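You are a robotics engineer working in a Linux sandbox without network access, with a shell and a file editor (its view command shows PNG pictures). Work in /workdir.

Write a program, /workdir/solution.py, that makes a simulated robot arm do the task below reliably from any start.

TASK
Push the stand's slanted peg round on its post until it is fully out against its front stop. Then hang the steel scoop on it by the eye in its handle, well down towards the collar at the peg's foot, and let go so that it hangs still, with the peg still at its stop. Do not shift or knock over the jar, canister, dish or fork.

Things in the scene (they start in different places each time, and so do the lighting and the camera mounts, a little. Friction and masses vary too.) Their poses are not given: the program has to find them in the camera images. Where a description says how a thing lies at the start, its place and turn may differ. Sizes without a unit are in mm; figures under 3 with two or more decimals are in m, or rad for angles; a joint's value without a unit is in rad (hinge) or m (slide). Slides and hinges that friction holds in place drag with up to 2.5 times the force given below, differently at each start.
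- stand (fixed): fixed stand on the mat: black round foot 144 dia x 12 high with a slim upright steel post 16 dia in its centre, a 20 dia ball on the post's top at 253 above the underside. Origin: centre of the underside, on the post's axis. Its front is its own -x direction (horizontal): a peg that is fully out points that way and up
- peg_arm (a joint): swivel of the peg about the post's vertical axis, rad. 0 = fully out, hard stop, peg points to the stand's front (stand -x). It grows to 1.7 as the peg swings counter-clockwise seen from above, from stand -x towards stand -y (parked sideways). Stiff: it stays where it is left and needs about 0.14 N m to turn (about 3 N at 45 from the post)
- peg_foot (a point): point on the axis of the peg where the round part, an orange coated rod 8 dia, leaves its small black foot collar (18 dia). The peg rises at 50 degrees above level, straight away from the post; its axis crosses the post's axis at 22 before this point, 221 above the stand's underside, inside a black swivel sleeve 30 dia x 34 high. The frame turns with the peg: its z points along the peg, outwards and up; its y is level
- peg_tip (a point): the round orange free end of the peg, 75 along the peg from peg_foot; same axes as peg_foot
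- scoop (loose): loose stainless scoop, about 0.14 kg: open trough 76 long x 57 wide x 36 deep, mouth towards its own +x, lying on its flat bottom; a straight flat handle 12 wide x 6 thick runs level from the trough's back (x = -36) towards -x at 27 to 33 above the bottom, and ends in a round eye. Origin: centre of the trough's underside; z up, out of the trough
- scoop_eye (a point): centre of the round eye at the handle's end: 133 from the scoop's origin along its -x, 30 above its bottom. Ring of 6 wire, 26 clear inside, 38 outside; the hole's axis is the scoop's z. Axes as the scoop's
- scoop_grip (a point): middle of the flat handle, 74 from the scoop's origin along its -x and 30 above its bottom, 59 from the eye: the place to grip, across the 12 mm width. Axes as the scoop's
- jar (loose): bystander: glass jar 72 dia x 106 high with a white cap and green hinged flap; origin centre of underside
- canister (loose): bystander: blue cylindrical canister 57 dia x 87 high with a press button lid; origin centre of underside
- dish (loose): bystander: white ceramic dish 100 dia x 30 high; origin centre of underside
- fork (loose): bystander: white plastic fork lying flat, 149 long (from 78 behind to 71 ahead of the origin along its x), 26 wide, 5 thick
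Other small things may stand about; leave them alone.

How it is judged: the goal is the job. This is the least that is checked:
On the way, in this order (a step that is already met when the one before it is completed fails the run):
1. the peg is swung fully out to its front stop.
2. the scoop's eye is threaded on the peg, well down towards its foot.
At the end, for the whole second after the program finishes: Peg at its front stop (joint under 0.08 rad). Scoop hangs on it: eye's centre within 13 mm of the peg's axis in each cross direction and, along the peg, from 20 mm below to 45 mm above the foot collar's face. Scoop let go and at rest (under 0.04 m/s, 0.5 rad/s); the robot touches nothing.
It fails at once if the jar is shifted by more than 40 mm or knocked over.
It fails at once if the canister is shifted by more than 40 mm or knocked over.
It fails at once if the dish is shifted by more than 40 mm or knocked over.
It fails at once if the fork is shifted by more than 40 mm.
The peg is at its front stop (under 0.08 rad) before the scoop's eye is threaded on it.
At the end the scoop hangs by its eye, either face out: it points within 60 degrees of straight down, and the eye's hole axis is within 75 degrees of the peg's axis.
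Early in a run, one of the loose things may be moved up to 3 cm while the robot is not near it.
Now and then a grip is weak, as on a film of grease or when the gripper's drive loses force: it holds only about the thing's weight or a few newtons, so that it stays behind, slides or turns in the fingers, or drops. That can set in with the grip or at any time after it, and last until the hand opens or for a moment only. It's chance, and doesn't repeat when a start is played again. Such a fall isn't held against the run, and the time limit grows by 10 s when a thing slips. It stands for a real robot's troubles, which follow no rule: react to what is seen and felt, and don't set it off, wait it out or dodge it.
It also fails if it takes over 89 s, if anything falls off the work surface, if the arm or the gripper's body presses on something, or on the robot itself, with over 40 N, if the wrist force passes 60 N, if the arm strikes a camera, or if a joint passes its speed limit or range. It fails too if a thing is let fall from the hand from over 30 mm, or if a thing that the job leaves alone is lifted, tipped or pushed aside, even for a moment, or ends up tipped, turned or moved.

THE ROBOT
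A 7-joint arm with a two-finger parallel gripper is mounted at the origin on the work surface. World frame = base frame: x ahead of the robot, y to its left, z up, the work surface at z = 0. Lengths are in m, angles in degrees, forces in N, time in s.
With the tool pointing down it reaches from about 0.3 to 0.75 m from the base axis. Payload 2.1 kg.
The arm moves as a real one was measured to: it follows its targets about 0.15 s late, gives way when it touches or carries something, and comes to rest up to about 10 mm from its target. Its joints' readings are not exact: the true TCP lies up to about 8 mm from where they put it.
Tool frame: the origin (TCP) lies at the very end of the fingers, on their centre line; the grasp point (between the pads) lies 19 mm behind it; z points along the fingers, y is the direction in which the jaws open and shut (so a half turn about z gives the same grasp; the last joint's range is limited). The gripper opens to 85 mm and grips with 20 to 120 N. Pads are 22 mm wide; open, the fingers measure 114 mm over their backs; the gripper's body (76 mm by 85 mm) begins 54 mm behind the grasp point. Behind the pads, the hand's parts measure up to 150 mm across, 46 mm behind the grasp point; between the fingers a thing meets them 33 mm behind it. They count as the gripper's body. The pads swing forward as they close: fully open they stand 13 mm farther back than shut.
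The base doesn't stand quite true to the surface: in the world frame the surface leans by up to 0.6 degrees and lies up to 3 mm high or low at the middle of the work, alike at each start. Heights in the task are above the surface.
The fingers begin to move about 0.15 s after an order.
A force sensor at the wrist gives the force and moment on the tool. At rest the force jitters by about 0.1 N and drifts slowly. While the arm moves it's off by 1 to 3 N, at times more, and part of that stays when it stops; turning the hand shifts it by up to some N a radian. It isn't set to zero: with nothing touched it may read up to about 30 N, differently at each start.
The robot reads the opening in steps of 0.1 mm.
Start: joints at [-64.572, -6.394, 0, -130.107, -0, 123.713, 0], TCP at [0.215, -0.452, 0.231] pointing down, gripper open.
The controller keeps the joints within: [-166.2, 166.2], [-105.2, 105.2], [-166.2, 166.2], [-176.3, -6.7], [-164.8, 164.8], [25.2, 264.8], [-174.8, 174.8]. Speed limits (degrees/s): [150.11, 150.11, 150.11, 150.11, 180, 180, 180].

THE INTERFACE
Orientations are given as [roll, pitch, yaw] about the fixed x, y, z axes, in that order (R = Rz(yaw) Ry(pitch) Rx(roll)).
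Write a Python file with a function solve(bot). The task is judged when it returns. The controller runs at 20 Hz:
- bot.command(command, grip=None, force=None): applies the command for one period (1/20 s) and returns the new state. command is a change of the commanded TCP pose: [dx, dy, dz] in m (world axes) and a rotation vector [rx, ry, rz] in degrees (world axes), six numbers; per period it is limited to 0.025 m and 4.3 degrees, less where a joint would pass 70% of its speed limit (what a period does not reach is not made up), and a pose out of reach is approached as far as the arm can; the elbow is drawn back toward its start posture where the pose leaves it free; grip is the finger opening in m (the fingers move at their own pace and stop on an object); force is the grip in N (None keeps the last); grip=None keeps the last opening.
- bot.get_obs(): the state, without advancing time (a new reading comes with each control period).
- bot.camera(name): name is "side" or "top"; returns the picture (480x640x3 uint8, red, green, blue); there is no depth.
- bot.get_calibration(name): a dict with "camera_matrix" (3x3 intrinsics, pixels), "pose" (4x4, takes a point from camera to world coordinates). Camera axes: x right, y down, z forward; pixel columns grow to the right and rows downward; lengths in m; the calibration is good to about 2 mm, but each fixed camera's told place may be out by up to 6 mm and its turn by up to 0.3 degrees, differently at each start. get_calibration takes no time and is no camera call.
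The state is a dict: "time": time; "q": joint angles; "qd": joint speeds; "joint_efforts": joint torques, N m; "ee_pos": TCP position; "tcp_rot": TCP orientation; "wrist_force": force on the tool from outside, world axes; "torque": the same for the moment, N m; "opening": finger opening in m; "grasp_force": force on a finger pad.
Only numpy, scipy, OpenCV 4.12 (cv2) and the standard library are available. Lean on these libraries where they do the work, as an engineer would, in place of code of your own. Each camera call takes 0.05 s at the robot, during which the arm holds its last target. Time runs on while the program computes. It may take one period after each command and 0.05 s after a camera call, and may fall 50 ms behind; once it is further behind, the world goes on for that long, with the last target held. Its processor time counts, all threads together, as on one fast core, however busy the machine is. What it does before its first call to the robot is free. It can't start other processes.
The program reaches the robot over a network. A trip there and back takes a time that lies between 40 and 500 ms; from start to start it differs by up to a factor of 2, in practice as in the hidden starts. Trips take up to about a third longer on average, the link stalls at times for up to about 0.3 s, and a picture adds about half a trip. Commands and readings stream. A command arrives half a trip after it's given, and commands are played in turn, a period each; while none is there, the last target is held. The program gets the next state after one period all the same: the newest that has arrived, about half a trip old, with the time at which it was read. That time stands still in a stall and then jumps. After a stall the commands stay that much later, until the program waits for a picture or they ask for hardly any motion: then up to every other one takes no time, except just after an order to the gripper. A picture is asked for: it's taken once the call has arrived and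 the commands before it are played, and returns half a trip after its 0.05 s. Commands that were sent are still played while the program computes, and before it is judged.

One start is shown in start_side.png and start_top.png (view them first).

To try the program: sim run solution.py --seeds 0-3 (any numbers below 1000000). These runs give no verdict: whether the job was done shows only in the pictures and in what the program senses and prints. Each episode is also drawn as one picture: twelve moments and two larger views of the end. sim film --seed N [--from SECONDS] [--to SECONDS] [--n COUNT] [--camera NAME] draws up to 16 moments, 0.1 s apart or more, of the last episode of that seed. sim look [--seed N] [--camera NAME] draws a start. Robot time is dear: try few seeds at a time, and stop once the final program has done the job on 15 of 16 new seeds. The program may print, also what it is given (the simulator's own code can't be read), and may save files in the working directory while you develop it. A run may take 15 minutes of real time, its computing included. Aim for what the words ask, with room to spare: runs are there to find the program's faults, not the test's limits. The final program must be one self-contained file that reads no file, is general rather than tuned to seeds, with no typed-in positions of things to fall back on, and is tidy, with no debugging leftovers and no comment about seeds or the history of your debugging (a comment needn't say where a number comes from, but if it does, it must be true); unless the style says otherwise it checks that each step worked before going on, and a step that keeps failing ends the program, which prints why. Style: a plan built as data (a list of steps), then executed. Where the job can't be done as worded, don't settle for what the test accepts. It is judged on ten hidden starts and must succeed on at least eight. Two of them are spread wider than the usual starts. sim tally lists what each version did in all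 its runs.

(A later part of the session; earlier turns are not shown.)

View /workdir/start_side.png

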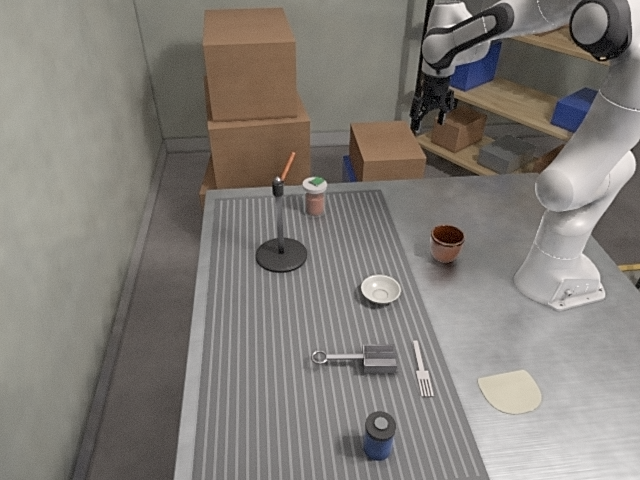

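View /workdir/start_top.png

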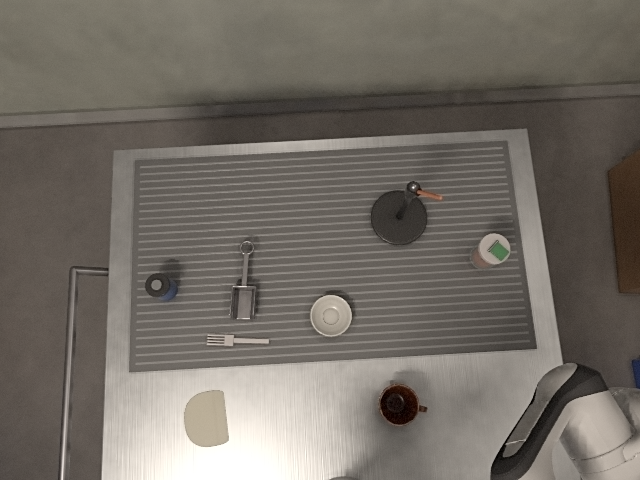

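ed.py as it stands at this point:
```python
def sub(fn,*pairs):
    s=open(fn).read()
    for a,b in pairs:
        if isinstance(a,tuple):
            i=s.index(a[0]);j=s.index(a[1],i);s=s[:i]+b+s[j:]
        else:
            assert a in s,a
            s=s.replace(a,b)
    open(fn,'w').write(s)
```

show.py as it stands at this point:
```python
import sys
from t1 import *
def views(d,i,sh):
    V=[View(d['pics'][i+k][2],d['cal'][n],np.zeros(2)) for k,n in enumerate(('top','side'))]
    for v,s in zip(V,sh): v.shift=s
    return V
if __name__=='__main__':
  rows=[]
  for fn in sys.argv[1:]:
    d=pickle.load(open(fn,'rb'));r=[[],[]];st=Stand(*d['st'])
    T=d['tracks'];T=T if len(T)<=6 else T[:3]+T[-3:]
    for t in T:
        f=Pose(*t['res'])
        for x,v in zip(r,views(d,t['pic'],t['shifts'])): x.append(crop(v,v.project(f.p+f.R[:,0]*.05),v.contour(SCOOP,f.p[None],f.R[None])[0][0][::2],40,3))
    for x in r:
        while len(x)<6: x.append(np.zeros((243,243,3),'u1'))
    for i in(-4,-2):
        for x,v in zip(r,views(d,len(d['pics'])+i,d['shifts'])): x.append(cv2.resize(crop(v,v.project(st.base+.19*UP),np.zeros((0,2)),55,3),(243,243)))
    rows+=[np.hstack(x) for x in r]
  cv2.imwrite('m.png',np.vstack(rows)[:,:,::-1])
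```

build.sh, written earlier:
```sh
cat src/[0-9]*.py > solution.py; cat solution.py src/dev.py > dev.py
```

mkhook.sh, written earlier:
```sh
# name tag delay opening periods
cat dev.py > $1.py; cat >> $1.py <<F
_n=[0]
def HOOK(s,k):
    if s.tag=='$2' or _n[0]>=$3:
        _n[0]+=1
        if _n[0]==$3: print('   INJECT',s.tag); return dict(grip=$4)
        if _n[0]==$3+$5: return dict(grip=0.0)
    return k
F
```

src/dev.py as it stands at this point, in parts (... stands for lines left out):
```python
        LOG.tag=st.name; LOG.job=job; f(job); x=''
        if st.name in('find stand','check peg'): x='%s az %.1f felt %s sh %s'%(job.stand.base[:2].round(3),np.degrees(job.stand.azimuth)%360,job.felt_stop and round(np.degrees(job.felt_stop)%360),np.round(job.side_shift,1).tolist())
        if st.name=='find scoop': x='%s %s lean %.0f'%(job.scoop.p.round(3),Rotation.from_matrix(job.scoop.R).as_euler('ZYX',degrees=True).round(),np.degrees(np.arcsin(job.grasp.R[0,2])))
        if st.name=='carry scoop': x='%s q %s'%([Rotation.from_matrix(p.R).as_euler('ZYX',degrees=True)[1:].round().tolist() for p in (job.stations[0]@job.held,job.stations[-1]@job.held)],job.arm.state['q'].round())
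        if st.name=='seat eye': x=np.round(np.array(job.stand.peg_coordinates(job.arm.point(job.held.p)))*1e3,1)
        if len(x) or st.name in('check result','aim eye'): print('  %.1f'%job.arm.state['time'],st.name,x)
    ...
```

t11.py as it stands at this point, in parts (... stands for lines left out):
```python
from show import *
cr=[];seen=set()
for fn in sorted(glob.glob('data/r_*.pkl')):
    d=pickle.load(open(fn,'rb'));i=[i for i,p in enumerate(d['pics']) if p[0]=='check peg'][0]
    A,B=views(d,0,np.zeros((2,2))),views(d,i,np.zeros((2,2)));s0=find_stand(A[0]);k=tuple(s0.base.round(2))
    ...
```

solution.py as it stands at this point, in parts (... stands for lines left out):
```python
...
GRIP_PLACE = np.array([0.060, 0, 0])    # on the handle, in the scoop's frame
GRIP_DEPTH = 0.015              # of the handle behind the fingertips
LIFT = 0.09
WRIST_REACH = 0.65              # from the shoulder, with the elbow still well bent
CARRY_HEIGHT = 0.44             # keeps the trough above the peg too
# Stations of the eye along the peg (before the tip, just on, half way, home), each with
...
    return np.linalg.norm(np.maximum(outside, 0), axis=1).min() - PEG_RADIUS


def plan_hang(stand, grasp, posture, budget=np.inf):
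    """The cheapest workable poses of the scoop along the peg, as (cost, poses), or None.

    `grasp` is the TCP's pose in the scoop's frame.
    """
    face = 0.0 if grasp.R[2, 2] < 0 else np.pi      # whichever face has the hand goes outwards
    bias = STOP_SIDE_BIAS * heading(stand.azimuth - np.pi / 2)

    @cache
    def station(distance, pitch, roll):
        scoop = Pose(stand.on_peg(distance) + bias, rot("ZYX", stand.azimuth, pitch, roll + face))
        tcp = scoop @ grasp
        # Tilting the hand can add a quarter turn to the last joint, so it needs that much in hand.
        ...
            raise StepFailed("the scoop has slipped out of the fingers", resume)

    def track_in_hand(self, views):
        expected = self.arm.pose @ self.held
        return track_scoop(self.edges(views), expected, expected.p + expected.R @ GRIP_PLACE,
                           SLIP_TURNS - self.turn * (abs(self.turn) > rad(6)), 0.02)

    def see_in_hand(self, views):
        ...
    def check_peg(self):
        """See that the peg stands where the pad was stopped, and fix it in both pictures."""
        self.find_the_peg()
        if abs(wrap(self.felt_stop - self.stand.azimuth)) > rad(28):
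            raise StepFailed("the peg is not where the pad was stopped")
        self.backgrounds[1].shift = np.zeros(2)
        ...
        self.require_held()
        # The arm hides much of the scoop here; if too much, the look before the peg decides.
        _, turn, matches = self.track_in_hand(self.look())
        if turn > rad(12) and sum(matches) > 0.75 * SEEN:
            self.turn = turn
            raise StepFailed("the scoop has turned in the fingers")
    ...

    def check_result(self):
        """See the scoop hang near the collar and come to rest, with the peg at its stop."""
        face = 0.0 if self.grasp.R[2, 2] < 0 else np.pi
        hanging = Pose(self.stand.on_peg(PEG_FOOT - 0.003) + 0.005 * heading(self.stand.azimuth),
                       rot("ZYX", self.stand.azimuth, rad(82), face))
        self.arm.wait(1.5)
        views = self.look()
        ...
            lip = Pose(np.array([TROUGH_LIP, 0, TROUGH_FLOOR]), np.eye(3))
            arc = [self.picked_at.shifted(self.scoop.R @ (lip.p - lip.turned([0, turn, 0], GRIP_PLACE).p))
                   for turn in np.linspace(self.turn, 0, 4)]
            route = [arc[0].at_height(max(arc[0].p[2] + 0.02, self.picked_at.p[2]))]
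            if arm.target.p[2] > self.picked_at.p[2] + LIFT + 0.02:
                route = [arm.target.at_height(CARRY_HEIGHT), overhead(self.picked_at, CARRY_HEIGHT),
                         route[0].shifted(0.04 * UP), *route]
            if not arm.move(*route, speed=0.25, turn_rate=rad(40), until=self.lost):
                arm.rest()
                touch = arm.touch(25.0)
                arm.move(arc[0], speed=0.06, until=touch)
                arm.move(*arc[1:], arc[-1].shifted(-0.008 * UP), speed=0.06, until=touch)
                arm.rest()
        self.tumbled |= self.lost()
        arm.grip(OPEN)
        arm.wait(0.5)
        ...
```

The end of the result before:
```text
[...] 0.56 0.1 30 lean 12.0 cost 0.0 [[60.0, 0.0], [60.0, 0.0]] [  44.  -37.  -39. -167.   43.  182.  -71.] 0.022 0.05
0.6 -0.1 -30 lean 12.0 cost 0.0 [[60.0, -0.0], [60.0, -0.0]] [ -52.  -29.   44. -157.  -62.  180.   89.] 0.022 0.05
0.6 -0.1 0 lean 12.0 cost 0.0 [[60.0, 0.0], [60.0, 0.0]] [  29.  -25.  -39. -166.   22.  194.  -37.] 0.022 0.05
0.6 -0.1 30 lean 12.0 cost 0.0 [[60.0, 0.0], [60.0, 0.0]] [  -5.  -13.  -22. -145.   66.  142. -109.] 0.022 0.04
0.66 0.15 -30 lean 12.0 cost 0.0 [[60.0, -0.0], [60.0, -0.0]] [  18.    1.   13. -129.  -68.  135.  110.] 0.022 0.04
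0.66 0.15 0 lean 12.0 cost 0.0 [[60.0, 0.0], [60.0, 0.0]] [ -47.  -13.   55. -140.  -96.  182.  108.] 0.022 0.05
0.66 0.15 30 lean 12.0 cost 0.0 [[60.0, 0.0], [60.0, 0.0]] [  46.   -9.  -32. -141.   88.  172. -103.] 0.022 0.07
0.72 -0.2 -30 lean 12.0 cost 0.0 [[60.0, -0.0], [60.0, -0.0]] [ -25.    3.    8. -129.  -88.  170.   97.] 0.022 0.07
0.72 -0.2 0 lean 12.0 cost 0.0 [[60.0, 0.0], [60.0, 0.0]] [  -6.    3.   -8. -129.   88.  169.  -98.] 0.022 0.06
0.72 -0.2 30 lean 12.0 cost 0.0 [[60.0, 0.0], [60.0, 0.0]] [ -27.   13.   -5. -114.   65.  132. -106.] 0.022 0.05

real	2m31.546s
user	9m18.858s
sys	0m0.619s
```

```bash
cd /workdir; sh mkhook.sh h2 "carry scoop" 15 0.0123 2; (cat dev.py; sed -n '/^_st={/,$p' h4.py) > h5.py
(sim run h2.py --seeds 14 > o2; sim run h5.py --seeds 3 >o4); cat o2 o4| grep -v motion
```

```text
seed 14: ran (68.73 s, 1.57 s of it while the program computed)
  peaks (forces smoothed over 0.04 s; joint_speed as a share of its limit): {'wrist_N': 20.24, 'joint_speed': 0.39}
  printed:
      0.3 find stand [ 0.538 -0.112] az 268.5 felt None sh [0.0, 0.0]
      13.3 check peg [ 0.54  -0.113] az 193.9 felt 209 sh [-2.2, -2.7]
      13.3 find scoop [0.664 0.273 0.03 ] [-154.    0.    0.] lean 12
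         track lift scoop d [ 3.2 -7.   6.1] turn -0.5 [0.19 0.35] peg [-218.3  367.5]
       INJECT carry scoop
      26.8 carry scoop [[60.0, -0.0], [60.0, -0.0]] q [  15.  -44.  -45. -170.   13.  171.  -58.]
         track aim eye d [19.6  3.3 20.2] turn 25.0 [0.14 0.16] peg [140.   31.9]
    27.1 s, aim eye: the scoop can't be hung as it sits in the fingers
      39.3 find scoop [0.653 0.277 0.03 ] [-154.    0.    0.] lean 12
         track lift scoop d [ 4.1 -6.3  6.1] turn 0.0 [0.19 0.38] peg [-211.3  371.1]
      52.6 carry scoop [[60.0, -0.0], [60.0, -0.0]] q [  15.  -44.  -46. -170.   13.  172.  -57.]
         track aim eye d [10.4 -5.7  8.3] turn 0.5 [0.17 0.29] peg [131.8  21.5]
         track aim eye d [-1.2 -1.6  0.8] turn 0.0 [0.14 0.27] peg [117.7   2.1]
      54.7 aim eye 
         track thread eye d [-1.2  0.2  2. ] turn 0.0 [0.14 0.29] peg [54.8  1. ]
      61.1 seat eye [24.2  7.7]
         track check result d [ 2.9 -0.9 -1.1] turn -5.0 [0.25 0.35] peg [19.4  5.3]
      67.3 check result 
    Done: the scoop hangs on the peg, and the peg is at its stop.
    /workdir/data/r_1799222590107.pkl
seed 14 drawn, picture: /workdir/pics/film_40_14.png
1 run
seed 3: stopped at 89.00 s: out of time (89.0 s, 2.33 s of it while the program computed)
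  peaks (forces smoothed over 0.04 s; joint_speed as a share of its limit): {'wrist_N': 22.24, 'joint_speed': 0.4}
  printed:
      0.3 find stand [ 0.518 -0.104] az 266.3 felt None sh [0.0, 0.0]
      13.9 check peg [ 0.519 -0.105] az 182.9 felt 187 sh [1.8, -2.1]
      13.9 find scoop [ 0.683 -0.016  0.03 ] [158.   0.   0.] lean 12
       INJECT lay on side
         track lift scoop d [ 3.   0.7 23.3] turn 24.5 [0.   0.17] peg [ 67.7 202. ]
    43.4 s, lift scoop: the scoop has turned in the fingers
    53.5 s, survey: the arm did not get where it was sent
      63.6 check peg [ 0.519 -0.105] az 183.2 felt 186 sh [1.7, -2.0]
    63.6 s, find scoop: no scoop is to be seen lying on the surface (match 0.36)
    66.9 s, find scoop: the scoop lies on its side
       INJECT overturn
      78.3 find scoop [0.586 0.109 0.03 ] [-131.    0.    0.] lean 12
         track lift scoop d [ 2.8 -0.2 -0.5] turn -0.5 [0.24 0.19] peg [-148.2  207. ]
    /workdir/data/r_1799222872487.pkl
seed 3 drawn, picture: /workdir/pics/film_41_3.png
1 run
```

View /workdir/pics/film_41_3.png

```bash
cd /workdir; python plot.py data/r_1799222590107.pkl 0 99 p.png
```

View /workdir/p.png

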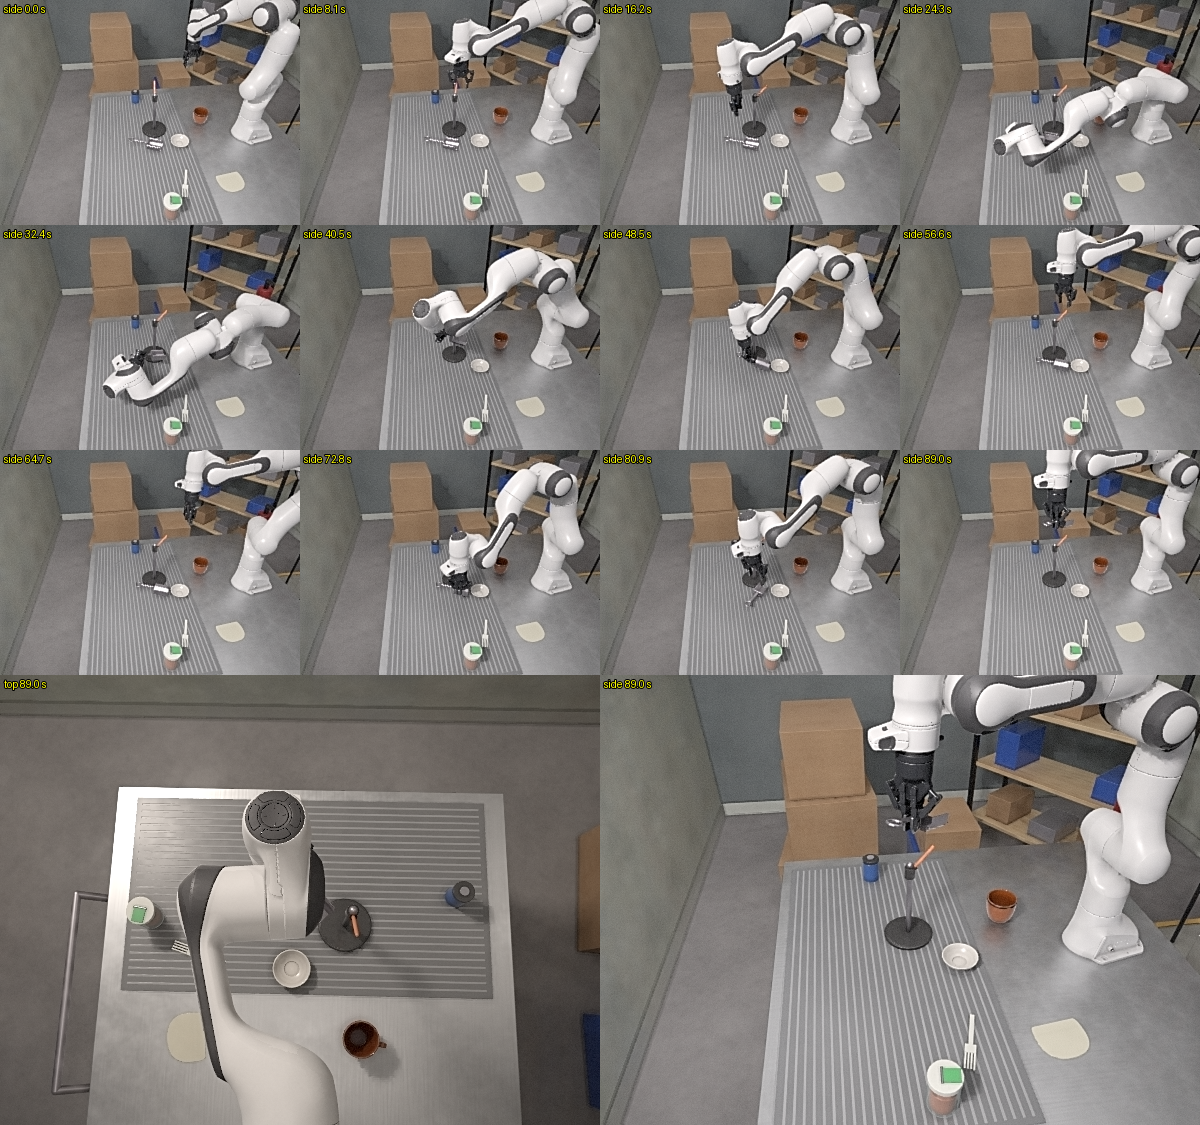

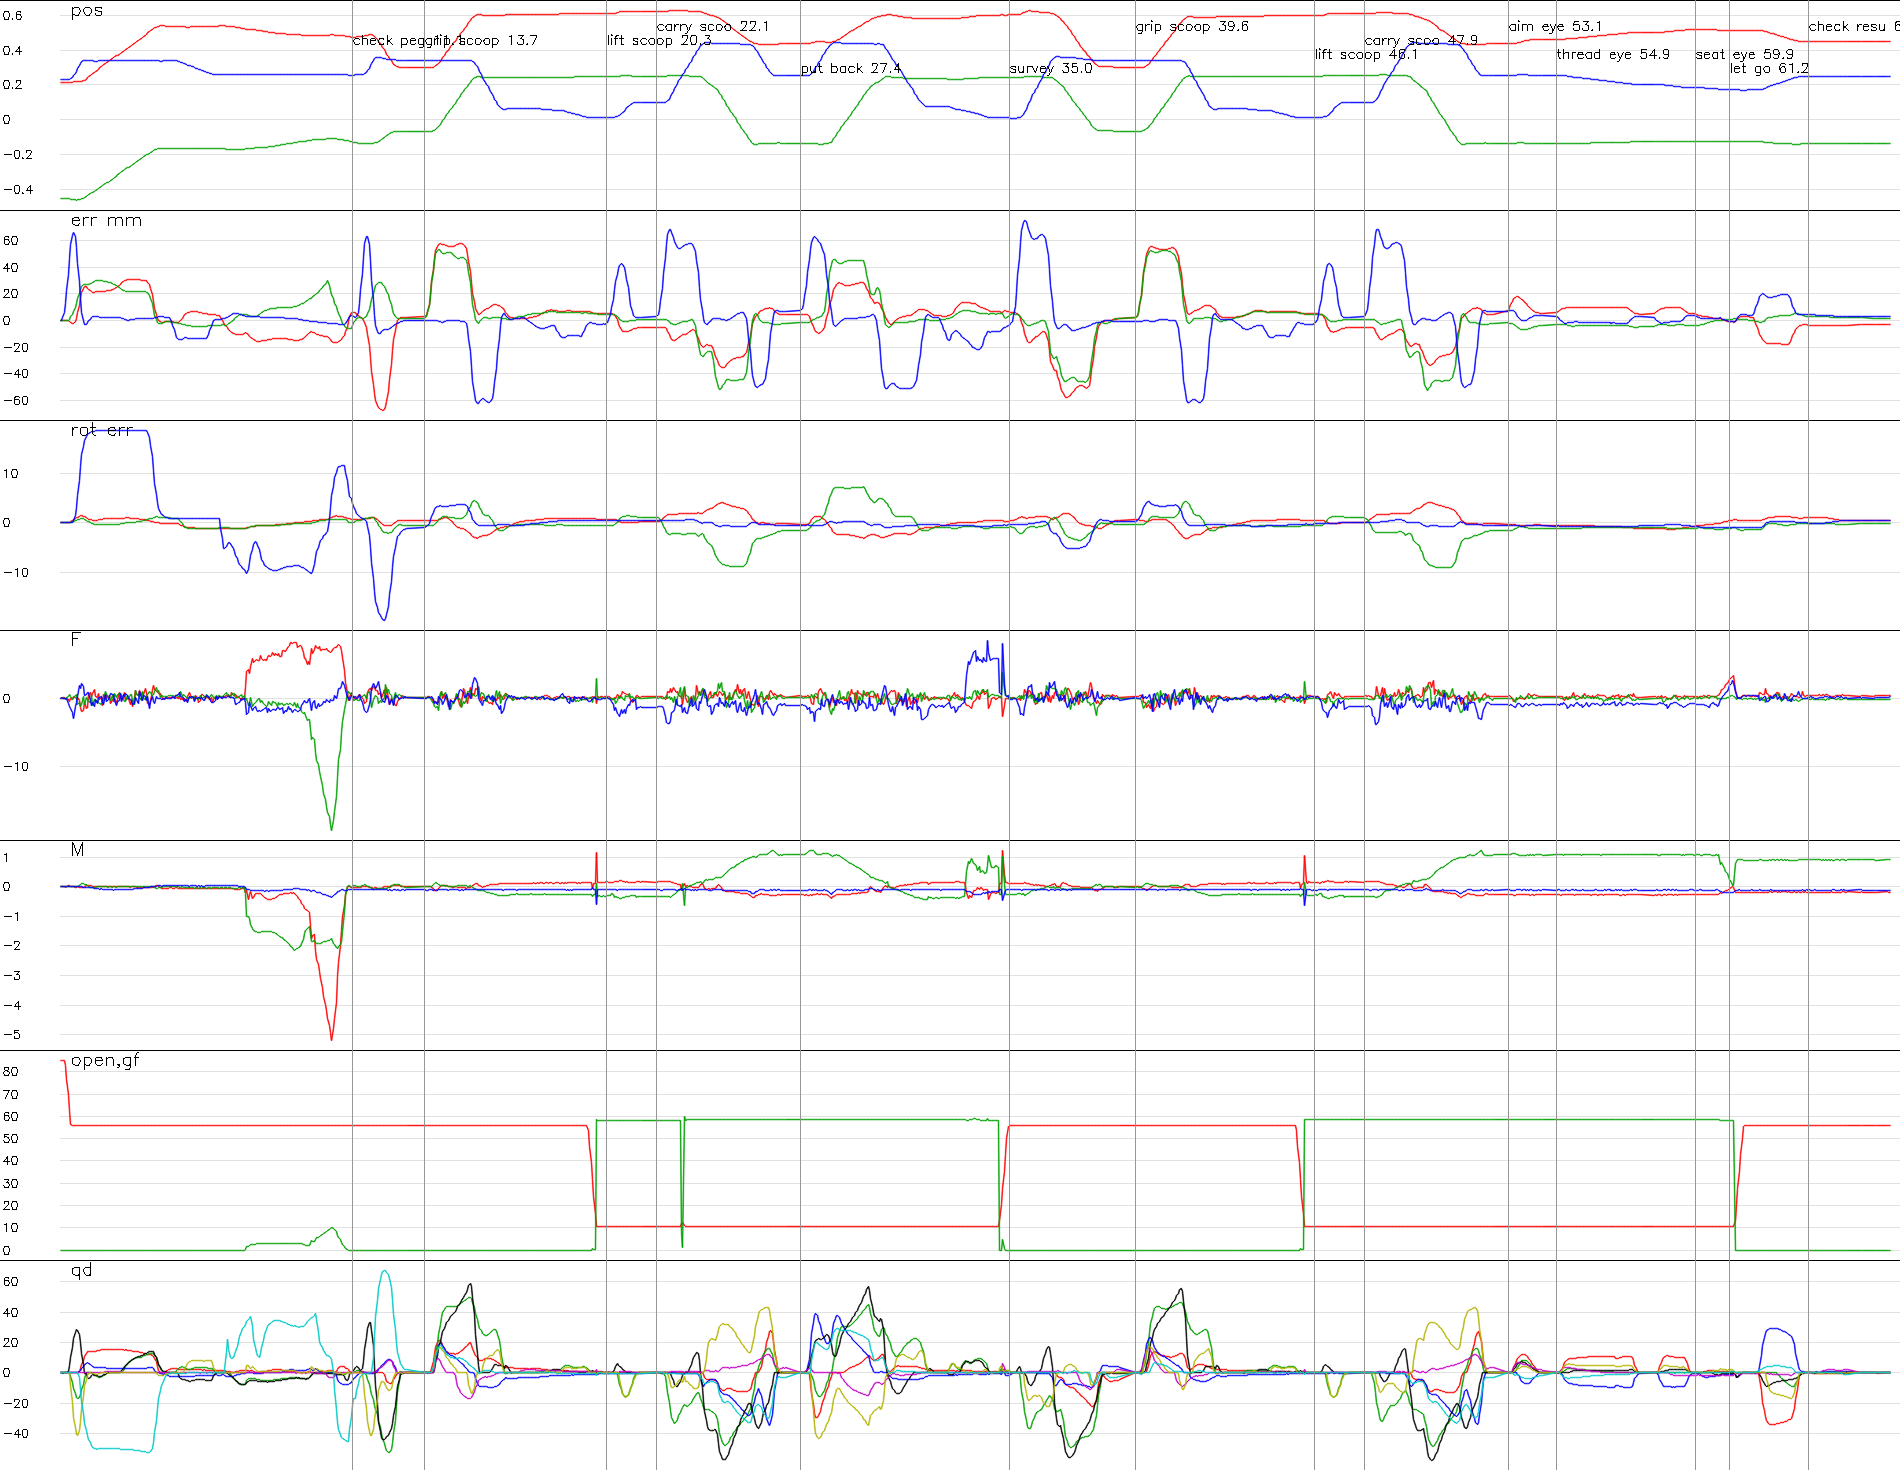

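```bash
cd /workdir; python - <<'E'
from ed import sub
sub('src/40_steps.py',
("        expected = self.arm.pose @ self.held\n        return track_scoop(self.edges(views), expected, expected.p + expected.R @ GRIP_PLACE,\n                           SLIP_TURNS - self.turn * (abs(self.turn) > rad(6)), 0.02)",
 "        expected = self.arm.pose @ self.held\n        turns = SLIP_TURNS * np.cos(face_of(self.grasp))\n        return track_scoop(self.edges(views), expected, expected.p + expected.R @ GRIP_PLACE, turns, 0.02)"),
("if turn > rad(12) and","if abs(turn) > rad(13) and"),
("        face = 0.0 if self.grasp.R[2, 2] < 0 else np.pi\n",""),("rad(82), face))","rad(80), face_of(self.grasp)))"),
("PEG_FOOT - 0.003) + 0.005","PEG_FOOT - 0.005) + 0.007"),
("abs(wrap(self.felt_stop - self.stand.azimuth)) > rad(28)","abs(wrap(self.felt_stop - PEG_RADIUS / PUSH_RADIUS - self.stand.azimuth)) > rad(30)"),
(("            route = [arc[0].at_height","        self.tumbled |="),'''            if arm.target.p[2] > self.picked_at.p[2] + LIFT + 0.02:
                arm.move(arm.target.at_height(CARRY_HEIGHT), overhead(self.picked_at, CARRY_HEIGHT),
                         arc[0].at_height(DANGLE_HEIGHT), speed=0.27, turn_rate=rad(45), until=self.lost)
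                arm.rest()
            touch = arm.touch(22.0)
            arm.move(*arc, arc[-1].shifted(-0.008 * UP), speed=0.07, until=lambda: touch() or self.lost())
            arm.rest()
'''))
sub('src/30_plan.py',("    face = 0.0 if grasp.R[2, 2] < 0 else np.pi      # whichever face has the hand goes outwards\n",""),("roll + face))","roll + face_of(grasp)))"),
("def plan_hang",'''def face_of(grasp):
    """The roll that turns the face of the scoop on which the hand is upwards and outwards."""
    return 0.0 if grasp.R[2, 2] < 0 else np.pi


def plan_hang'''),("WRIST_REACH = ","DANGLE_HEIGHT = 0.17            # keeps it off the surface however it has turned in the fingers\nWRIST_REACH = "))
E
sh build.sh
cat > t12.py <<'E'
from show import *
for fn in sorted(glob.glob('data/r_*.pkl'))[3:]:
    d=pickle.load(open(fn,'rb'));i=[i for i,p in enumerate(d['pics']) if p[0]=='check peg'][0];Z=np.zeros((2,2))
    A,B=views(d,0,Z),views(d,i,Z);s0=find_stand(A[0]);st,sh,m=register(A,s0.azimuth,B,Stand(s0.base,find_peg(B[0],s0.base)[0]))
    o=[]
    for k,p in enumerate(d['pics']):
        if p[1]=='top' and k>=i and p[0] in('check peg','aim eye','check result','survey'):
            a,m=find_peg(views(d,k,Z)[0],st.base);o.append('%s%.1f/%.2f'%(p[0][0]+p[0][-1],np.degrees(wrap(a-st.azimuth)),m))
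    print(fn[-10:],*o[:5],*o[-1:])
E
python t12.py; cat solution.py
```

```text
196705.pkl cg-0.3/0.97 ae-0.5/0.97 ae-0.8/0.92 ae-0.8/0.90 ct-0.3/0.97 ct-0.3/0.97
200801.pkl cg0.0/0.97 ae0.0/0.97 ae0.3/0.85 ae0.0/0.93 ct0.0/0.97 ct0.0/0.97
242471.pkl cg-0.1/0.97 ae0.1/0.97 ae0.2/0.95 ct0.6/0.94 ct0.6/0.94 ct0.6/0.94
259097.pkl cg0.3/0.97 sy0.0/0.97 sy0.0/0.97 sy0.0/0.97 sy0.0/0.97
481860.pkl cg-0.2/0.97 ae-0.4/0.97 sy-0.4/0.96 sy-0.4/0.96
537900.pkl cg0.2/0.97 sy0.2/0.97 sy0.2/0.97
577568.pkl cg0.0/0.97 sy0.3/0.97 ae0.0/0.97 ae-0.2/0.87 ct-0.4/0.95 ct-0.4/0.95
683863.pkl cg-0.2/0.97 sy-0.5/0.97 ae-0.5/0.97 ae-0.2/0.97 ae-0.2/0.96 ct0.0/0.96
729646.pkl cg-0.2/0.96 sy-0.2/0.96 ae-0.2/0.96 sy-0.4/0.96 ae-0.2/0.96 ct-0.4/0.95
232797.pkl cg0.2/0.97 sy0.5/0.97 ae0.5/0.97 ae0.5/0.87 ct0.2/0.97 ct0.5/0.97
401067.pkl cg-0.3/0.97 ae-0.0/0.97 ae0.2/0.94 ct0.0/0.97 ct-0.3/0.97 ct-0.3/0.97
475322.pkl cg-0.3/0.97 ae-0.3/0.97 ae-0.3/0.96 ae-0.3/0.95 ae-0.3/0.96 ct0.4/0.96
606612.pkl cg0.0/0.97 ae-0.3/0.96 ae-0.2/0.82 ct0.0/0.96 ct0.3/0.97 ct0.3/0.96
351847.pkl cg0.4/0.97 sy0.4/0.97 ae0.1/0.97 ae-0.1/0.78 ct1.1/0.95 ct1.1/0.95
717727.pkl cg-0.2/0.97 sy-0.2/0.97 sy0.1/0.97 ae-0.2/0.98 ae0.1/0.97 ct0.1/0.97
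590107.pkl cg-0.1/0.97 ae-0.4/0.97 sy-0.1/0.97 ae-0.1/0.97 ae-0.4/0.95 ct-0.6/0.96
"""Swing the stand's peg out to its stop, then hang the scoop on it by its eye.

Units are metres, radians, newtons and seconds. The job is the list PLAN at the end of the file.
"""
from collections import Counter, deque
from dataclasses import dataclass
from functools import cache
from itertools import chain, product
from operator import itemgetter

import cv2
import numpy as np
from scipy.fft import fft2, ifft2
from scipy.signal import convolve
from scipy.spatial.transform import Rotation
from scipy.special import ndtr

cv2.setNumThreads(1)
rad = np.radians
ORIGIN = np.zeros(3)
UP = np.array([0.0, 0.0, 1.0])

# Stand.
FOOT_RADIUS, FOOT_HEIGHT = 0.072, 0.012
HUB_HEIGHT = 0.221              # where the peg's axis crosses the post's
PEG_SLOPE = rad(50)
PEG_FOOT, PEG_TIP = 0.022, 0.097    # along the peg, from the post's axis
PEG_RADIUS = 0.004
PEG_TRAVEL = 1.7

# Scoop, in a frame with the scoop's axes and its origin in the centre of the eye.
RING_RADIUS, WIRE_RADIUS = 0.016, 0.003
TROUGH_BACK, WALL_END, TROUGH_LIP = 0.097, 0.166, 0.173      # x
TROUGH_RIM, WALL_FOOT, TROUGH_FLOOR = 0.006, -0.020, -0.030  # z
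TROUGH_HALF_WIDTH, FLOOR_HALF_WIDTH = 0.0285, 0.014
HANDLE_HALF_WIDTH = 0.006
SCOOP_MIDDLE = 0.077

RESTING = [(0.0, -TROUGH_FLOOR), (np.pi, TROUGH_RIM),      # ways it can lie: roll, height of the eye
           (np.pi / 2, TROUGH_HALF_WIDTH), (-np.pi / 2, TROUGH_HALF_WIDTH)]

EDGE_SCALE = 0.07               # log-brightness step per pixel that counts as a clear edge
CHROMA_BLUR = 1.3               # pixels


class StepFailed(Exception):
    """A step's check did not pass; `resume` names the step to go on from, if not the same one."""

    def __init__(self, reason, resume=None):
        super().__init__(reason)
        self.resume = resume


def rot(axes, *angles):
    """Matrix of successive turns about the moving axes named, e.g. rot("ZY", yaw, pitch)."""
    return Rotation.from_euler(axes, angles if len(angles) > 1 else angles[0]).as_matrix()


def turn_between(start, end):
    """World rotation vector that takes one orientation to another."""
    return Rotation.from_matrix(end @ start.T).as_rotvec()


def unit(v):
    return v / (np.sqrt(np.einsum("...i,...i", v, v))[..., None] + 1e-12)


def limited(v, length):
    return v * min(1.0, length / (np.linalg.norm(v) + 1e-12))


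def azimuth_of(v):
    return np.arctan2(v[1], v[0])


def wrap(angle):
    return (angle + np.pi) % (2 * np.pi) - np.pi


def heading(azimuth):
    """Level unit vector(s) at the given azimuth(s)."""
    return np.stack([np.cos(azimuth), np.sin(azimuth), np.zeros_like(azimuth)], -1)


def peg_axis(azimuth):
    return heading(azimuth) * np.cos(PEG_SLOPE) + UP * np.sin(PEG_SLOPE)


@dataclass
class Stand:
    base: np.ndarray
    azimuth: float      # of the peg

    @property
    def axis(self):
        return peg_axis(self.azimuth)

    def on_peg(self, distance):
        return self.base + HUB_HEIGHT * UP + distance * self.axis

    def peg_coordinates(self, point):
        """Distance of a point along the peg, from the post's axis, and away from the peg's axis."""
        along = (point - self.on_peg(0)) @ self.axis
        return along, np.linalg.norm(point - self.on_peg(along))


@dataclass
class Pose:
    p: np.ndarray
    R: np.ndarray

    def __matmul__(self, other):
        return Pose(self.p + self.R @ other.p, self.R @ other.R)

    def inverse(self):
        return Pose(-self.R.T @ self.p, self.R.T)

    def shifted(self, offset):
        return Pose(self.p + offset, self.R)

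    def at_height(self, z):
        return Pose(np.append(self.p[:2], z), self.R)

    def stepped(self, step):
        """Moved by three lengths and turned on the spot by a rotation vector."""
        return self.turned(step[3:], self.p).shifted(step[:3])

    def turned(self, rotvec, pivot):
        turn = Rotation.from_rotvec(rotvec).as_matrix()
        return Pose(pivot + turn @ (self.p - pivot), turn @ self.R)


# ---------------------------------------------------------------- vision

def sample(image, uv):
    """Bilinear samples of an image at an array of pixel positions."""
    grid = uv.reshape(-1, uv.shape[-2], 2).astype(np.float32)
    values = cv2.remap(image, grid, None, cv2.INTER_LINEAR, borderMode=cv2.BORDER_REPLICATE)
    return values.reshape(uv.shape[:-1] + image.shape[2:])


def gradient(image, blur):
    smooth = cv2.GaussianBlur(image, (0, 0), blur)
    return cv2.Sobel(smooth, -1, 1, 0, ksize=1) / 2, cv2.Sobel(smooth, -1, 0, 1, ksize=1) / 2


@dataclass
class Outline:
    """Contour samples: points, tangents there, offsets sideways as the camera sees them, weights."""
    points: np.ndarray
    tangents: np.ndarray
    offsets: np.ndarray
    weights: np.ndarray

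    @staticmethod
    def join(*parts):
        return Outline(*(np.concatenate([getattr(part, name) for part in parts])
                         for name in ("points", "tangents", "offsets", "weights")))

    @staticmethod
    def tube(points, tangents, radius, weight):
        """Both silhouette edges of a tube round a curve; the curve itself if the radius is zero."""
        ones = np.ones(len(points))
        return Outline.join(*(Outline(points, tangents, offset * ones, weight * ones)
                              for offset in sorted({-radius, radius})))

    @staticmethod
    def line(start, end, radius=0.0, weight=1.0, step=0.005):
        start, end = np.array(start, float), np.array(end, float)
        count = max(2, round(np.linalg.norm(end - start) / step))
        points = start + np.outer((np.arange(count) + 0.5) / count, end - start)
        return Outline.tube(points, np.tile(unit(end - start), (count, 1)), radius, weight)

    @staticmethod
    def circle(centre, circle_radius, count, radius=0.0, weight=1.0):
        angles = np.linspace(0, 2 * np.pi, count, endpoint=False)
        return Outline.tube(centre + circle_radius * heading(angles), heading(angles + np.pi / 2),
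                            radius, weight)


class View:
    """One camera's picture with its calibration."""

    def __init__(self, image, calibration, shift):
        self.image = image.astype(np.float32)
        self.K = np.array(calibration["camera_matrix"], float)
        pose = np.array(calibration["pose"], float)
        self.R, self.origin = pose[:3, :3], pose[:3, 3]
        # Logarithms make contrast independent of how brightly the scene is lit.
        self.grey = np.log(self.image @ np.float32([0.299, 0.587, 0.114]) + 20)
        red, green, blue = cv2.split(self.image)
        self.orange = np.maximum(red - green - np.maximum(green - blue, 0), -4)   # low on grey, brown and blue
        self.shift = shift      # pixels, corrects the calibration near the stand

    def project(self, points):
        local = (points - self.origin) @ self.R
        return local[..., :2] / local[..., 2:] * self.K[0, 0] + self.K[:2, 2] + self.shift

    def pixels_per_metre(self, points):
        return self.K[0, 0] / ((points - self.origin) @ self.R[:, 2])

    def contour(self, outline, positions, rotations):
        """Pixels, image normals and foreshortened weights of an outline at each of several poses."""
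        points = positions[:, None] + outline.points @ rotations.transpose(0, 2, 1)
        tangents = outline.tangents @ rotations.transpose(0, 2, 1)
        uv, scale = self.project(points), self.pixels_per_metre(points)
        along = (self.project(points + 0.001 * tangents) - uv) / (0.001 * scale[..., None])
        normals = unit(along)[..., ::-1] * [1, -1]
        weights = outline.weights * np.hypot(along[..., 0], along[..., 1])
        return uv + normals * (outline.offsets * scale)[..., None], normals, weights

    def plan(self, image, height, cell):
        """An image resampled on a level plane across the arm's reach, and its cells' places."""
        x, y = np.meshgrid(np.arange(0.2, 0.88, cell), np.arange(-0.54, 0.54, cell), indexing="ij")
        places = np.stack([x, y, np.full_like(x, height)], -1)
        return sample(image, self.project(places)), places


def climb(score, start, steps, rounds, reach=2):
    """Maximise a batch score by searching ever finer grids round the best point so far."""
    best, steps = np.array(start, float), np.array(steps, float)
    grid = np.array(list(product(range(-reach, reach + 1), repeat=len(best))))
    for _ in range(rounds):
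        for _ in range(4):
            trials = best + grid * steps
            values = score(trials)
            index = values.argmax()
            best, value = trials[index], values[index]
            if np.abs(grid[index]).max() < reach:
                break
        steps = steps / 2
    return best, value


def span(limit, step):
    return np.arange(-limit, limit + step / 2, step)


def grid_of(*ranges):
    return np.stack(np.meshgrid(*ranges, indexing="ij"), -1).reshape(-1, len(ranges))


def strongest_peaks(response, count, spacing):
    """Indices of the highest local maxima of a 2-D array."""
    peaks = np.argwhere(response == cv2.dilate(response, np.ones((spacing, spacing), np.uint8)))
    return [tuple(peak) for peak in peaks[np.argsort(-response[tuple(peaks.T)])[:count]]]


def peg_match(view, bases, azimuths):
    """Correlation of the picture's orange with a blurred, round-ended bar, for several peg poses."""
    hubs, axes = bases + HUB_HEIGHT * UP, peg_axis(azimuths)
    root = view.project(hubs + (PEG_FOOT + 0.018) * axes)
    end = view.project(hubs + (PEG_TIP - PEG_RADIUS) * axes)
    radius = PEG_RADIUS * view.pixels_per_metre(hubs[0] + PEG_TIP * axes[0])
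    along = unit(end - root)
    # Samples are laid out as (share of the bar's length, pixels past its end, pixels across it).
    stations = [(share, 0) for share in np.linspace(0, 1, 8)] + [(1, past) for past in range(1, 8)]
    share, past, across = np.array([(*station, side) for station in stations for side in range(-6, 7)]).T[..., None]
    uv = (root[:, None] + share * (end - root)[:, None] + past * along[:, None]
          + across * (along[:, ::-1] * [1, -1])[:, None])
    template = ndtr((radius - np.hypot(past, across)[:, 0]) / CHROMA_BLUR)
    values = sample(view.orange, uv)
    values -= values.mean(1, keepdims=True)
    return values @ unit(template - template.mean()) / np.sqrt((values ** 2).sum(1) + len(template) * 0.5)


def find_peg(top, base):
    """Azimuth of the peg on a stand at a known place, and how well it matches."""
    def score(trials):
        return peg_match(top, np.tile(base, (len(trials), 1)), trials[:, 0])
    azimuths = span(np.pi, rad(2))[:, None]
    (azimuth,), match = climb(score, azimuths[score(azimuths).argmax()], [rad(0.5)], 2)
    return azimuth, match


def find_stand(top):
    """The dark disc of the foot's size that has an orange peg above it."""
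    cell = 0.002
    plan, places = top.plan(top.grey, FOOT_HEIGHT, cell)
    plan = cv2.morphologyEx(plan, cv2.MORPH_OPEN, np.ones((5, 5), np.uint8))    # wipes out the mat's ribs
    radii = np.hypot(*np.mgrid[-42:43, -42:43]) * cell - FOOT_RADIUS
    inside, outside = (radii > -0.010) & (radii < 0), (radii > 0) & (radii < 0.010)
    darkness = cv2.filter2D(plan, -1, (outside / outside.sum() - inside / inside.sum()).astype(np.float32),
                            borderType=cv2.BORDER_REPLICATE)
    found = []
    for peak in strongest_peaks(darkness, 4, 31):
        base = places[peak] * [1, 1, 0]
        azimuth, match = find_peg(top, base)
        found.append((match if darkness[peak] > 0.08 else 0.0, Stand(base, azimuth)))
    match, stand = max(found, key=itemgetter(0))
    if match < 0.6:
        raise StepFailed("no stand with an orange peg is in view")

    def score(trials):      # a shadow beside the foot misleads, so the peg has its say too
        offsets = trials * [1, 1, 0]
        return peg_match(top, stand.base + offsets, stand.azimuth + trials[:, 2]) - 300 * (offsets ** 2).sum(1)
    trials = grid_of(span(0.01, 0.002), span(0.01, 0.002), span(rad(10), rad(2)))
    best = trials[score(trials).argmax()]
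    return Stand(stand.base + best * [1, 1, 0], stand.azimuth + best[2])


def register(parked_views, parked_azimuth, views, stand):
    """Fit the peg as it was parked and as it is now in both cameras; its two lines cross at the post.

    Returns the stand as the top camera places it, the pixel shift that makes the side camera agree,
    and the worse of the two cameras' matches.
    """
    azimuths, places = [parked_azimuth, stand.azimuth], [stand.base, stand.base]
    # The top camera's stand moves on the surface, the side camera's across its line of sight.
    planes = [np.eye(3)[:2], views[1].R[:, :2].T]
    for reaches, step, turn in (((0.012, 0.027), 0.003, rad(2.4)), ((0.003, 0.003), 0.0006, rad(0.7))):
        turns = span(4 * turn, turn)
        trials, scores = [], []
        for camera, (place, plane, reach) in enumerate(zip(places, planes, reaches)):
            bases = place + grid_of(span(reach, step), span(reach, step)) @ plane
            then, now = (np.array([peg_match(pictures[camera], bases, np.full(len(bases), azimuth + each))
                                   for each in turns])
                         for pictures, azimuth in zip((parked_views, views), azimuths))
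            trials.append(bases)
            scores.append(then[:, None] + now)      # by parked azimuth, present azimuth and place
        total = sum(score.max(-1) for score in scores)
        best = np.unravel_index(total.argmax(), total.shape)
        azimuths = azimuths + turns[list(best)]
        places = [bases[score[best].argmax()] for bases, score in zip(trials, scores)]
    side, height = views[1], HUB_HEIGHT * UP
    shift = side.shift + side.project(places[1] + height) - side.project(places[0] + height)
    return Stand(places[0], azimuths[1]), shift, min(score[best].max() for score in scores) / 2
< truncated lines 344-911 >
...ad(goal), goal.shifted(0.05 * UP), goal.shifted(0.01 * UP))
        self.arm.arrive()
        self.arm.settle(goal, tolerance=0.004)

    def slide_to(self, station):
        """Run the eye down the peg; returns True if it was stopped on the way."""
        touch = self.arm.touch(5.0)
        return self.arm.glide(station, -self.stand.axis, 0.025, self.held.p, lambda: touch() or self.lost())

    def plan_stations(self):
        grasp = self.grasp.turned([0, -self.turn, 0], GRIP_PLACE)
        hang = plan_hang(self.stand, grasp, self.arm.posture)
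        if hang is None:
            raise StepFailed("the scoop can't be hung as it sits in the fingers")
        self.stations = [Pose(scoop.p, scoop.R @ grasp.R) for scoop in hang[1]]
        self.planned_turn = self.turn

    # -- steps with the peg

    def find_the_stand(self):
        views = self.look()
        self.stand = find_stand(views[0])
        self.parked = views, self.stand.azimuth

    def push_peg(self):
        """Straddle the peg and sweep it clockwise with the face of one pad until it stops."""
        arm, base, start = self.arm, self.stand.base, self.stand.azimuth
        # Of the two pads, use the one that keeps the last joint near the middle of its range.
        side = np.sign(np.cos(start - rad(35) - azimuth_of(base))) or 1.0
        pad_end, half_turn = np.array([0, -side * OPEN / 2, 0]), np.pi * (side < 0)

        def on_arc(azimuth):
            return pointing_down(base + PUSH_RADIUS * heading(azimuth) + PUSH_HEIGHT * UP, azimuth + half_turn)

        def sweep(speed):
            """One period along the arc, with the pad kept on it and square to it."""
            pad = arm.point(pad_end)
            azimuth = azimuth_of(pad - base)
            lead = arm.target.p + arm.target.R @ pad_end - base
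            velocity = np.cross(speed / PUSH_RADIUS * UP, lead) + FEEDBACK_GAIN * (on_arc(azimuth).p - pad)
            arm.steer(velocity, pad_end, on_arc(azimuth + LAG * speed / PUSH_RADIUS).R, rad(40))
            return azimuth

        beside = on_arc(start + np.arctan2(OPEN / 2, PUSH_RADIUS)) @ Pose(-pad_end, np.eye(3))
        arm.grip(OPEN, GRIP_FORCE)
        arm.move(overhead(arm.target), overhead(beside))
        arm.arrive()
        if arm.glide(beside, -UP, 0.06, until=arm.touch(8.0)):
            raise StepFailed("the fingers met something on their way down round the peg")
        arm.rest()

        free = arm.force
        self.felt_stop = None
        for _ in range(round(10 / PERIOD)):
            azimuth = sweep(-0.027)
            if (arm.force - free) @ heading(azimuth + np.pi / 2) > STOP_FORCE:
                self.felt_stop = azimuth
                break
            if np.linalg.norm(arm.force - free) > 30 or wrap(start - azimuth) > PEG_TRAVEL + 0.2:
                break
        for _ in range(round(2 / PERIOD)):
            if wrap(sweep(0.05) - azimuth) > 0.1:
                break
        if self.felt_stop is None:
            raise StepFailed("the peg's stop was not felt")

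    def find_the_peg(self):
        self.stand_back()
        self.backgrounds = self.look()
        self.stand.azimuth, match = find_peg(self.backgrounds[0], self.stand.base)
        if match < 0.6:
            raise StepFailed("the peg is not to be seen")

    def check_peg(self):
        """See that the peg stands where the pad was stopped, and fix it in both pictures."""
        self.find_the_peg()
        if abs(wrap(self.felt_stop - PEG_RADIUS / PUSH_RADIUS - self.stand.azimuth)) > rad(30):
            raise StepFailed("the peg is not where the pad was stopped")
        self.backgrounds[1].shift = np.zeros(2)
        self.stand, self.side_shift, match = register(*self.parked, self.backgrounds, self.stand)
        self.backgrounds[1].shift = self.side_shift
        if match < 0.4:
            raise StepFailed("the peg is not clearly seen by both cameras")

    # -- steps with the scoop

    def find_the_scoop(self):
        self.scoop = find_scoop(*self.backgrounds, RESTING if self.tumbled else RESTING[:1])
        if abs(self.scoop.R[2, 2]) < 0.5:
            raise StepFailed("the scoop lies on its side", "right scoop")
        self.grasp = plan_grasp(self.stand, self.scoop, self.arm.posture)

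    def grip_scoop(self):
        arm = self.arm
        goal = self.scoop @ self.grasp
        above = goal.at_height(max(goal.p[2], 0.015) + 0.04)
        self.come_down_to(above)
        # The handle of an overturned scoop lies so low that the fingertips feel for the surface.
        if arm.glide(goal, -UP, 0.04 if goal.p[2] > 0.008 else 0.025, until=arm.touch(6.0)):
            if arm.pose.p[2] > max(goal.p[2], 0.0) + 0.013:
                raise StepFailed("the fingers met something above the handle")
            goal = arm.pose.shifted(0.004 * UP)
            arm.settle(goal)
            self.grasp = self.scoop.inverse() @ goal
        arm.grip(0.0, GRIP_FORCE)
        arm.wait(0.8)
        if not 0.003 < arm.state["opening"] < 0.016:
            raise StepFailed("the fingers did not shut on the handle")
        if arm.state["grasp_force"] < 0.5 * GRIP_FORCE:
            raise StepFailed("the grip is weak")
        self.picked_at, self.held, self.seen, self.turn = goal, self.grasp.inverse(), False, 0.0

    def lift_scoop(self):
        self.arm.move(self.arm.target.shifted(LIFT * UP), speed=0.15)
        self.arm.rest()
        self.require_held()
        # The arm hides much of the scoop here; if too much, the look before the peg decides.
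        _, turn, matches = self.track_in_hand(self.look())
        if abs(turn) > rad(13) and sum(matches) > 0.75 * SEEN:
            self.turn = turn
            raise StepFailed("the scoop has turned in the fingers")

    def short_of_tip(self):
        """The TCP's pose with the eye on the peg's axis, well clear of the tip."""
        return self.stations[0].shifted(0.012 * self.stand.axis) @ Pose(-self.held.p, np.eye(3))

    def carry_scoop(self):
        self.plan_stations()
        goal = self.short_of_tip()
        self.arm.move(overhead(self.arm.target, CARRY_HEIGHT), goal.at_height(CARRY_HEIGHT), goal,
                      speed=0.27, turn_rate=rad(45), until=self.lost)
        self.require_held()
        self.arm.arrive()

    def aim_eye(self):
        """Look and correct until two looks agree that the eye is on the peg's axis."""
        for _ in range(5):
            self.require_held()
            views = self.look()
            self.require_peg_at_stop(views[0], None)
            agrees = self.see_in_hand(views)
            if abs(self.turn - self.planned_turn) > rad(6):
                self.plan_stations()
            elif agrees and self.eye_on_peg()[1] < 0.005:
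                return
            self.arm.settle(self.stations[0], self.held.p, until=self.lost)
            self.arm.rest()
        raise StepFailed("the eye's place does not settle")

    def thread_eye(self):
        """Run the eye half way down, see that it is round the peg, and go on to the collar."""
        stopped = any(self.slide_to(station) for station in self.stations[1:3])
        self.arm.rest()
        self.require_held("let go")
        self.see_in_hand(self.look())
        along, off_axis = self.eye_on_peg()
        if stopped or off_axis > ON_PEG or along > PEG_TIP - 0.005:
            raise StepFailed("the eye did not go onto the peg")
        stopped = self.slide_to(self.stations[3])
        self.arm.rest()
        self.require_held("let go")
        if stopped and self.eye_on_peg()[0] > PEG_FOOT + 0.025:
            raise StepFailed("the eye was stopped short of the collar")

    def seat_eye(self):
        """Lower the eye until it rests on the peg, so that it has nowhere to fall."""
        arm = self.arm
        scoop = arm.pose @ self.held
        down = scoop.R[:, 0]
        if not arm.glide(Pose(scoop.p + 0.022 * down, arm.target.R), down, 0.012, self.held.p, arm.touch(2.2)):
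            arm.rest()
            self.require_held("let go")
            self.see_in_hand(self.look())       # in a weak grip the peg holds it back without being felt
            if self.eye_on_peg()[1] > ON_PEG:
                raise StepFailed("the eye did not come to rest on the peg")

    def let_go(self):
        arm = self.arm
        arm.grip(OPEN)
        arm.wait(0.8)
        self.picked_at, self.tumbled = None, True
        arm.move(self.stations[0] @ Pose(-self.grasp.inverse().p, np.eye(3)), speed=0.08, turn_rate=rad(15))
        arm.rest()

    def check_result(self):
        """See the scoop hang near the collar and come to rest, with the peg at its stop."""
        hanging = Pose(self.stand.on_peg(PEG_FOOT - 0.005) + 0.007 * heading(self.stand.azimuth),
                       rot("ZYX", self.stand.azimuth, rad(80), face_of(self.grasp)))
        self.arm.wait(1.5)
        views = self.look()
        scoop, _, matches = track_scoop(self.edges(views), hanging, hanging.p, rad([-12, -6, 0, 6, 12]), 0.016)
        if sum(matches) < 1.5 * SEEN:
            raise StepFailed("the scoop is not to be seen hanging at the collar")
        still = 0
        for _ in range(16):
            self.arm.wait(0.15)
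            before, views = views, self.look()
            still = still + 1 if scoop_motion(before, views, scoop) < STILL else 0
            if still == 3:
                break
        else:
            raise StepFailed("the scoop keeps swinging", "check result")
        self.require_peg_at_stop(views[0], "find peg again")

    # -- steps that recover from a failure

    def back_off(self):
        """Draw the eye back off the peg."""
        arm, touch = self.arm, self.arm.touch(15.0)
        for station in self.stations[-2::-1]:
            arm.glide(station, self.stand.axis, 0.035, self.held.p, lambda: touch() or self.lost())
            self.require_held("let go")
            if touch():
                raise StepFailed("the eye is caught on the peg")
        arm.rest()

    def put_back(self):
        """Lay the scoop down where it was picked up, rolling it level on its lip if it has turned."""
        arm = self.arm
        if self.picked_at is not None and not self.lost():
            lip = Pose(np.array([TROUGH_LIP, 0, TROUGH_FLOOR]), np.eye(3))
            arc = [self.picked_at.shifted(self.scoop.R @ (lip.p - lip.turned([0, turn, 0], GRIP_PLACE).p))
                   for turn in np.linspace(self.turn, 0, 4)]
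            if arm.target.p[2] > self.picked_at.p[2] + LIFT + 0.02:
                arm.move(arm.target.at_height(CARRY_HEIGHT), overhead(self.picked_at, CARRY_HEIGHT),
                         arc[0].at_height(DANGLE_HEIGHT), speed=0.27, turn_rate=rad(45), until=self.lost)
                arm.rest()
            touch = arm.touch(22.0)
            arm.move(*arc, arc[-1].shifted(-0.008 * UP), speed=0.07, until=lambda: touch() or self.lost())
            arm.rest()
        self.tumbled |= self.lost()
        arm.grip(OPEN)
        arm.wait(0.5)
        self.picked_at = None

    def right_scoop(self):
        """Tip a scoop that lies on its side onto its bottom, by a push on its upper rim."""
        arm, opening = self.arm, self.scoop.R[:, 2]
        rim = self.scoop.p + self.scoop.R @ [(TROUGH_BACK + WALL_END) / 2, 0, TROUGH_RIM]
        yaw = wrap(2 * azimuth_of(opening)) / 2
        start, end = (pointing_down(rim + way * opening, yaw).at_height(0.041) for way in (0.035, -0.03))
        if min(stand_clearance(self.stand, pose, arm.posture) for pose in (start, end)) < 0.005:
            raise StepFailed("the scoop lies where the arm can't tip it over")
        arm.grip(0.0, GRIP_FORCE)
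        self.come_down_to(start.shifted(0.02 * UP))
        if arm.glide(start, -UP, 0.04, until=arm.touch(6.0)) or arm.glide(end, -opening, 0.05, until=arm.touch(8.0)):
            raise StepFailed("the fingers met something firm beside the scoop")
        arm.move(arm.target.shifted(0.06 * UP))

    def survey(self, far=False):
        self.stand_back(far)
        self.backgrounds = self.look()
        self.require_peg_at_stop(self.backgrounds[0], None)

    def survey_widely(self):
        self.tumbled = True
        self.survey(far=True)


# ---------------------------------------------------------------- plan

@dataclass
class Step:
    name: str
    action: object
    then: str | None        # where to go on when the step has worked
    otherwise: str          # and when it has failed
    tries: int = 3          # this many failures of the step end the program


PLAN = [
    Step("find stand", Job.find_the_stand, then="push peg", otherwise="find stand"),
    Step("push peg", Job.push_peg, then="check peg", otherwise="find peg"),
    Step("check peg", Job.check_peg, then="find scoop", otherwise="find peg"),
    Step("find scoop", Job.find_the_scoop, then="grip scoop", otherwise="survey widely", tries=4),
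    Step("grip scoop", Job.grip_scoop, then="lift scoop", otherwise="put back", tries=4),
    Step("lift scoop", Job.lift_scoop, then="carry scoop", otherwise="put back", tries=4),
    Step("carry scoop", Job.carry_scoop, then="aim eye", otherwise="put back"),
    Step("aim eye", Job.aim_eye, then="thread eye", otherwise="put back"),
    Step("thread eye", Job.thread_eye, then="seat eye", otherwise="back off"),
    Step("seat eye", Job.seat_eye, then="let go", otherwise="back off"),
    Step("let go", Job.let_go, then="check result", otherwise="let go"),
    Step("check result", Job.check_result, then=None, otherwise="survey"),
    # Reached only after a failure.
    Step("find peg", Job.find_the_peg, then="push peg", otherwise="find peg"),
    Step("back off", Job.back_off, then="aim eye", otherwise="let go"),
    Step("put back", Job.put_back, then="survey", otherwise="put back"),
    Step("right scoop", Job.right_scoop, then="survey", otherwise="survey", tries=2),
    Step("survey", Job.survey, then="find scoop", otherwise="find peg"),
    Step("survey widely", Job.survey_widely, then="find scoop", otherwise="find peg"),
    Step("find peg again", Job.find_the_peg, then="push peg again", otherwise="find peg again"),
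    Step("push peg again", Job.push_peg, then="check peg again", otherwise="find peg again"),
    Step("check peg again", Job.check_peg, then=None, otherwise="find peg again"),
]


def solve(bot):
    job, steps, failures = Job(bot), {step.name: step for step in PLAN}, Counter()
    name = PLAN[0].name
    while name is not None:
        step = steps[name]
        try:
            step.action(job)
            name = step.then
        except StepFailed as failure:
            failures[step.name] += 1
            print(f"{job.arm.state['time']:.1f} s, {step.name}: {failure}")
            if failures[step.name] >= step.tries:
                print(f"Giving up: the step '{step.name}' keeps failing.")
                return
            name = failure.resume or step.otherwise
    print("Done: the scoop hangs on the peg, and the peg is at its stop.")
```

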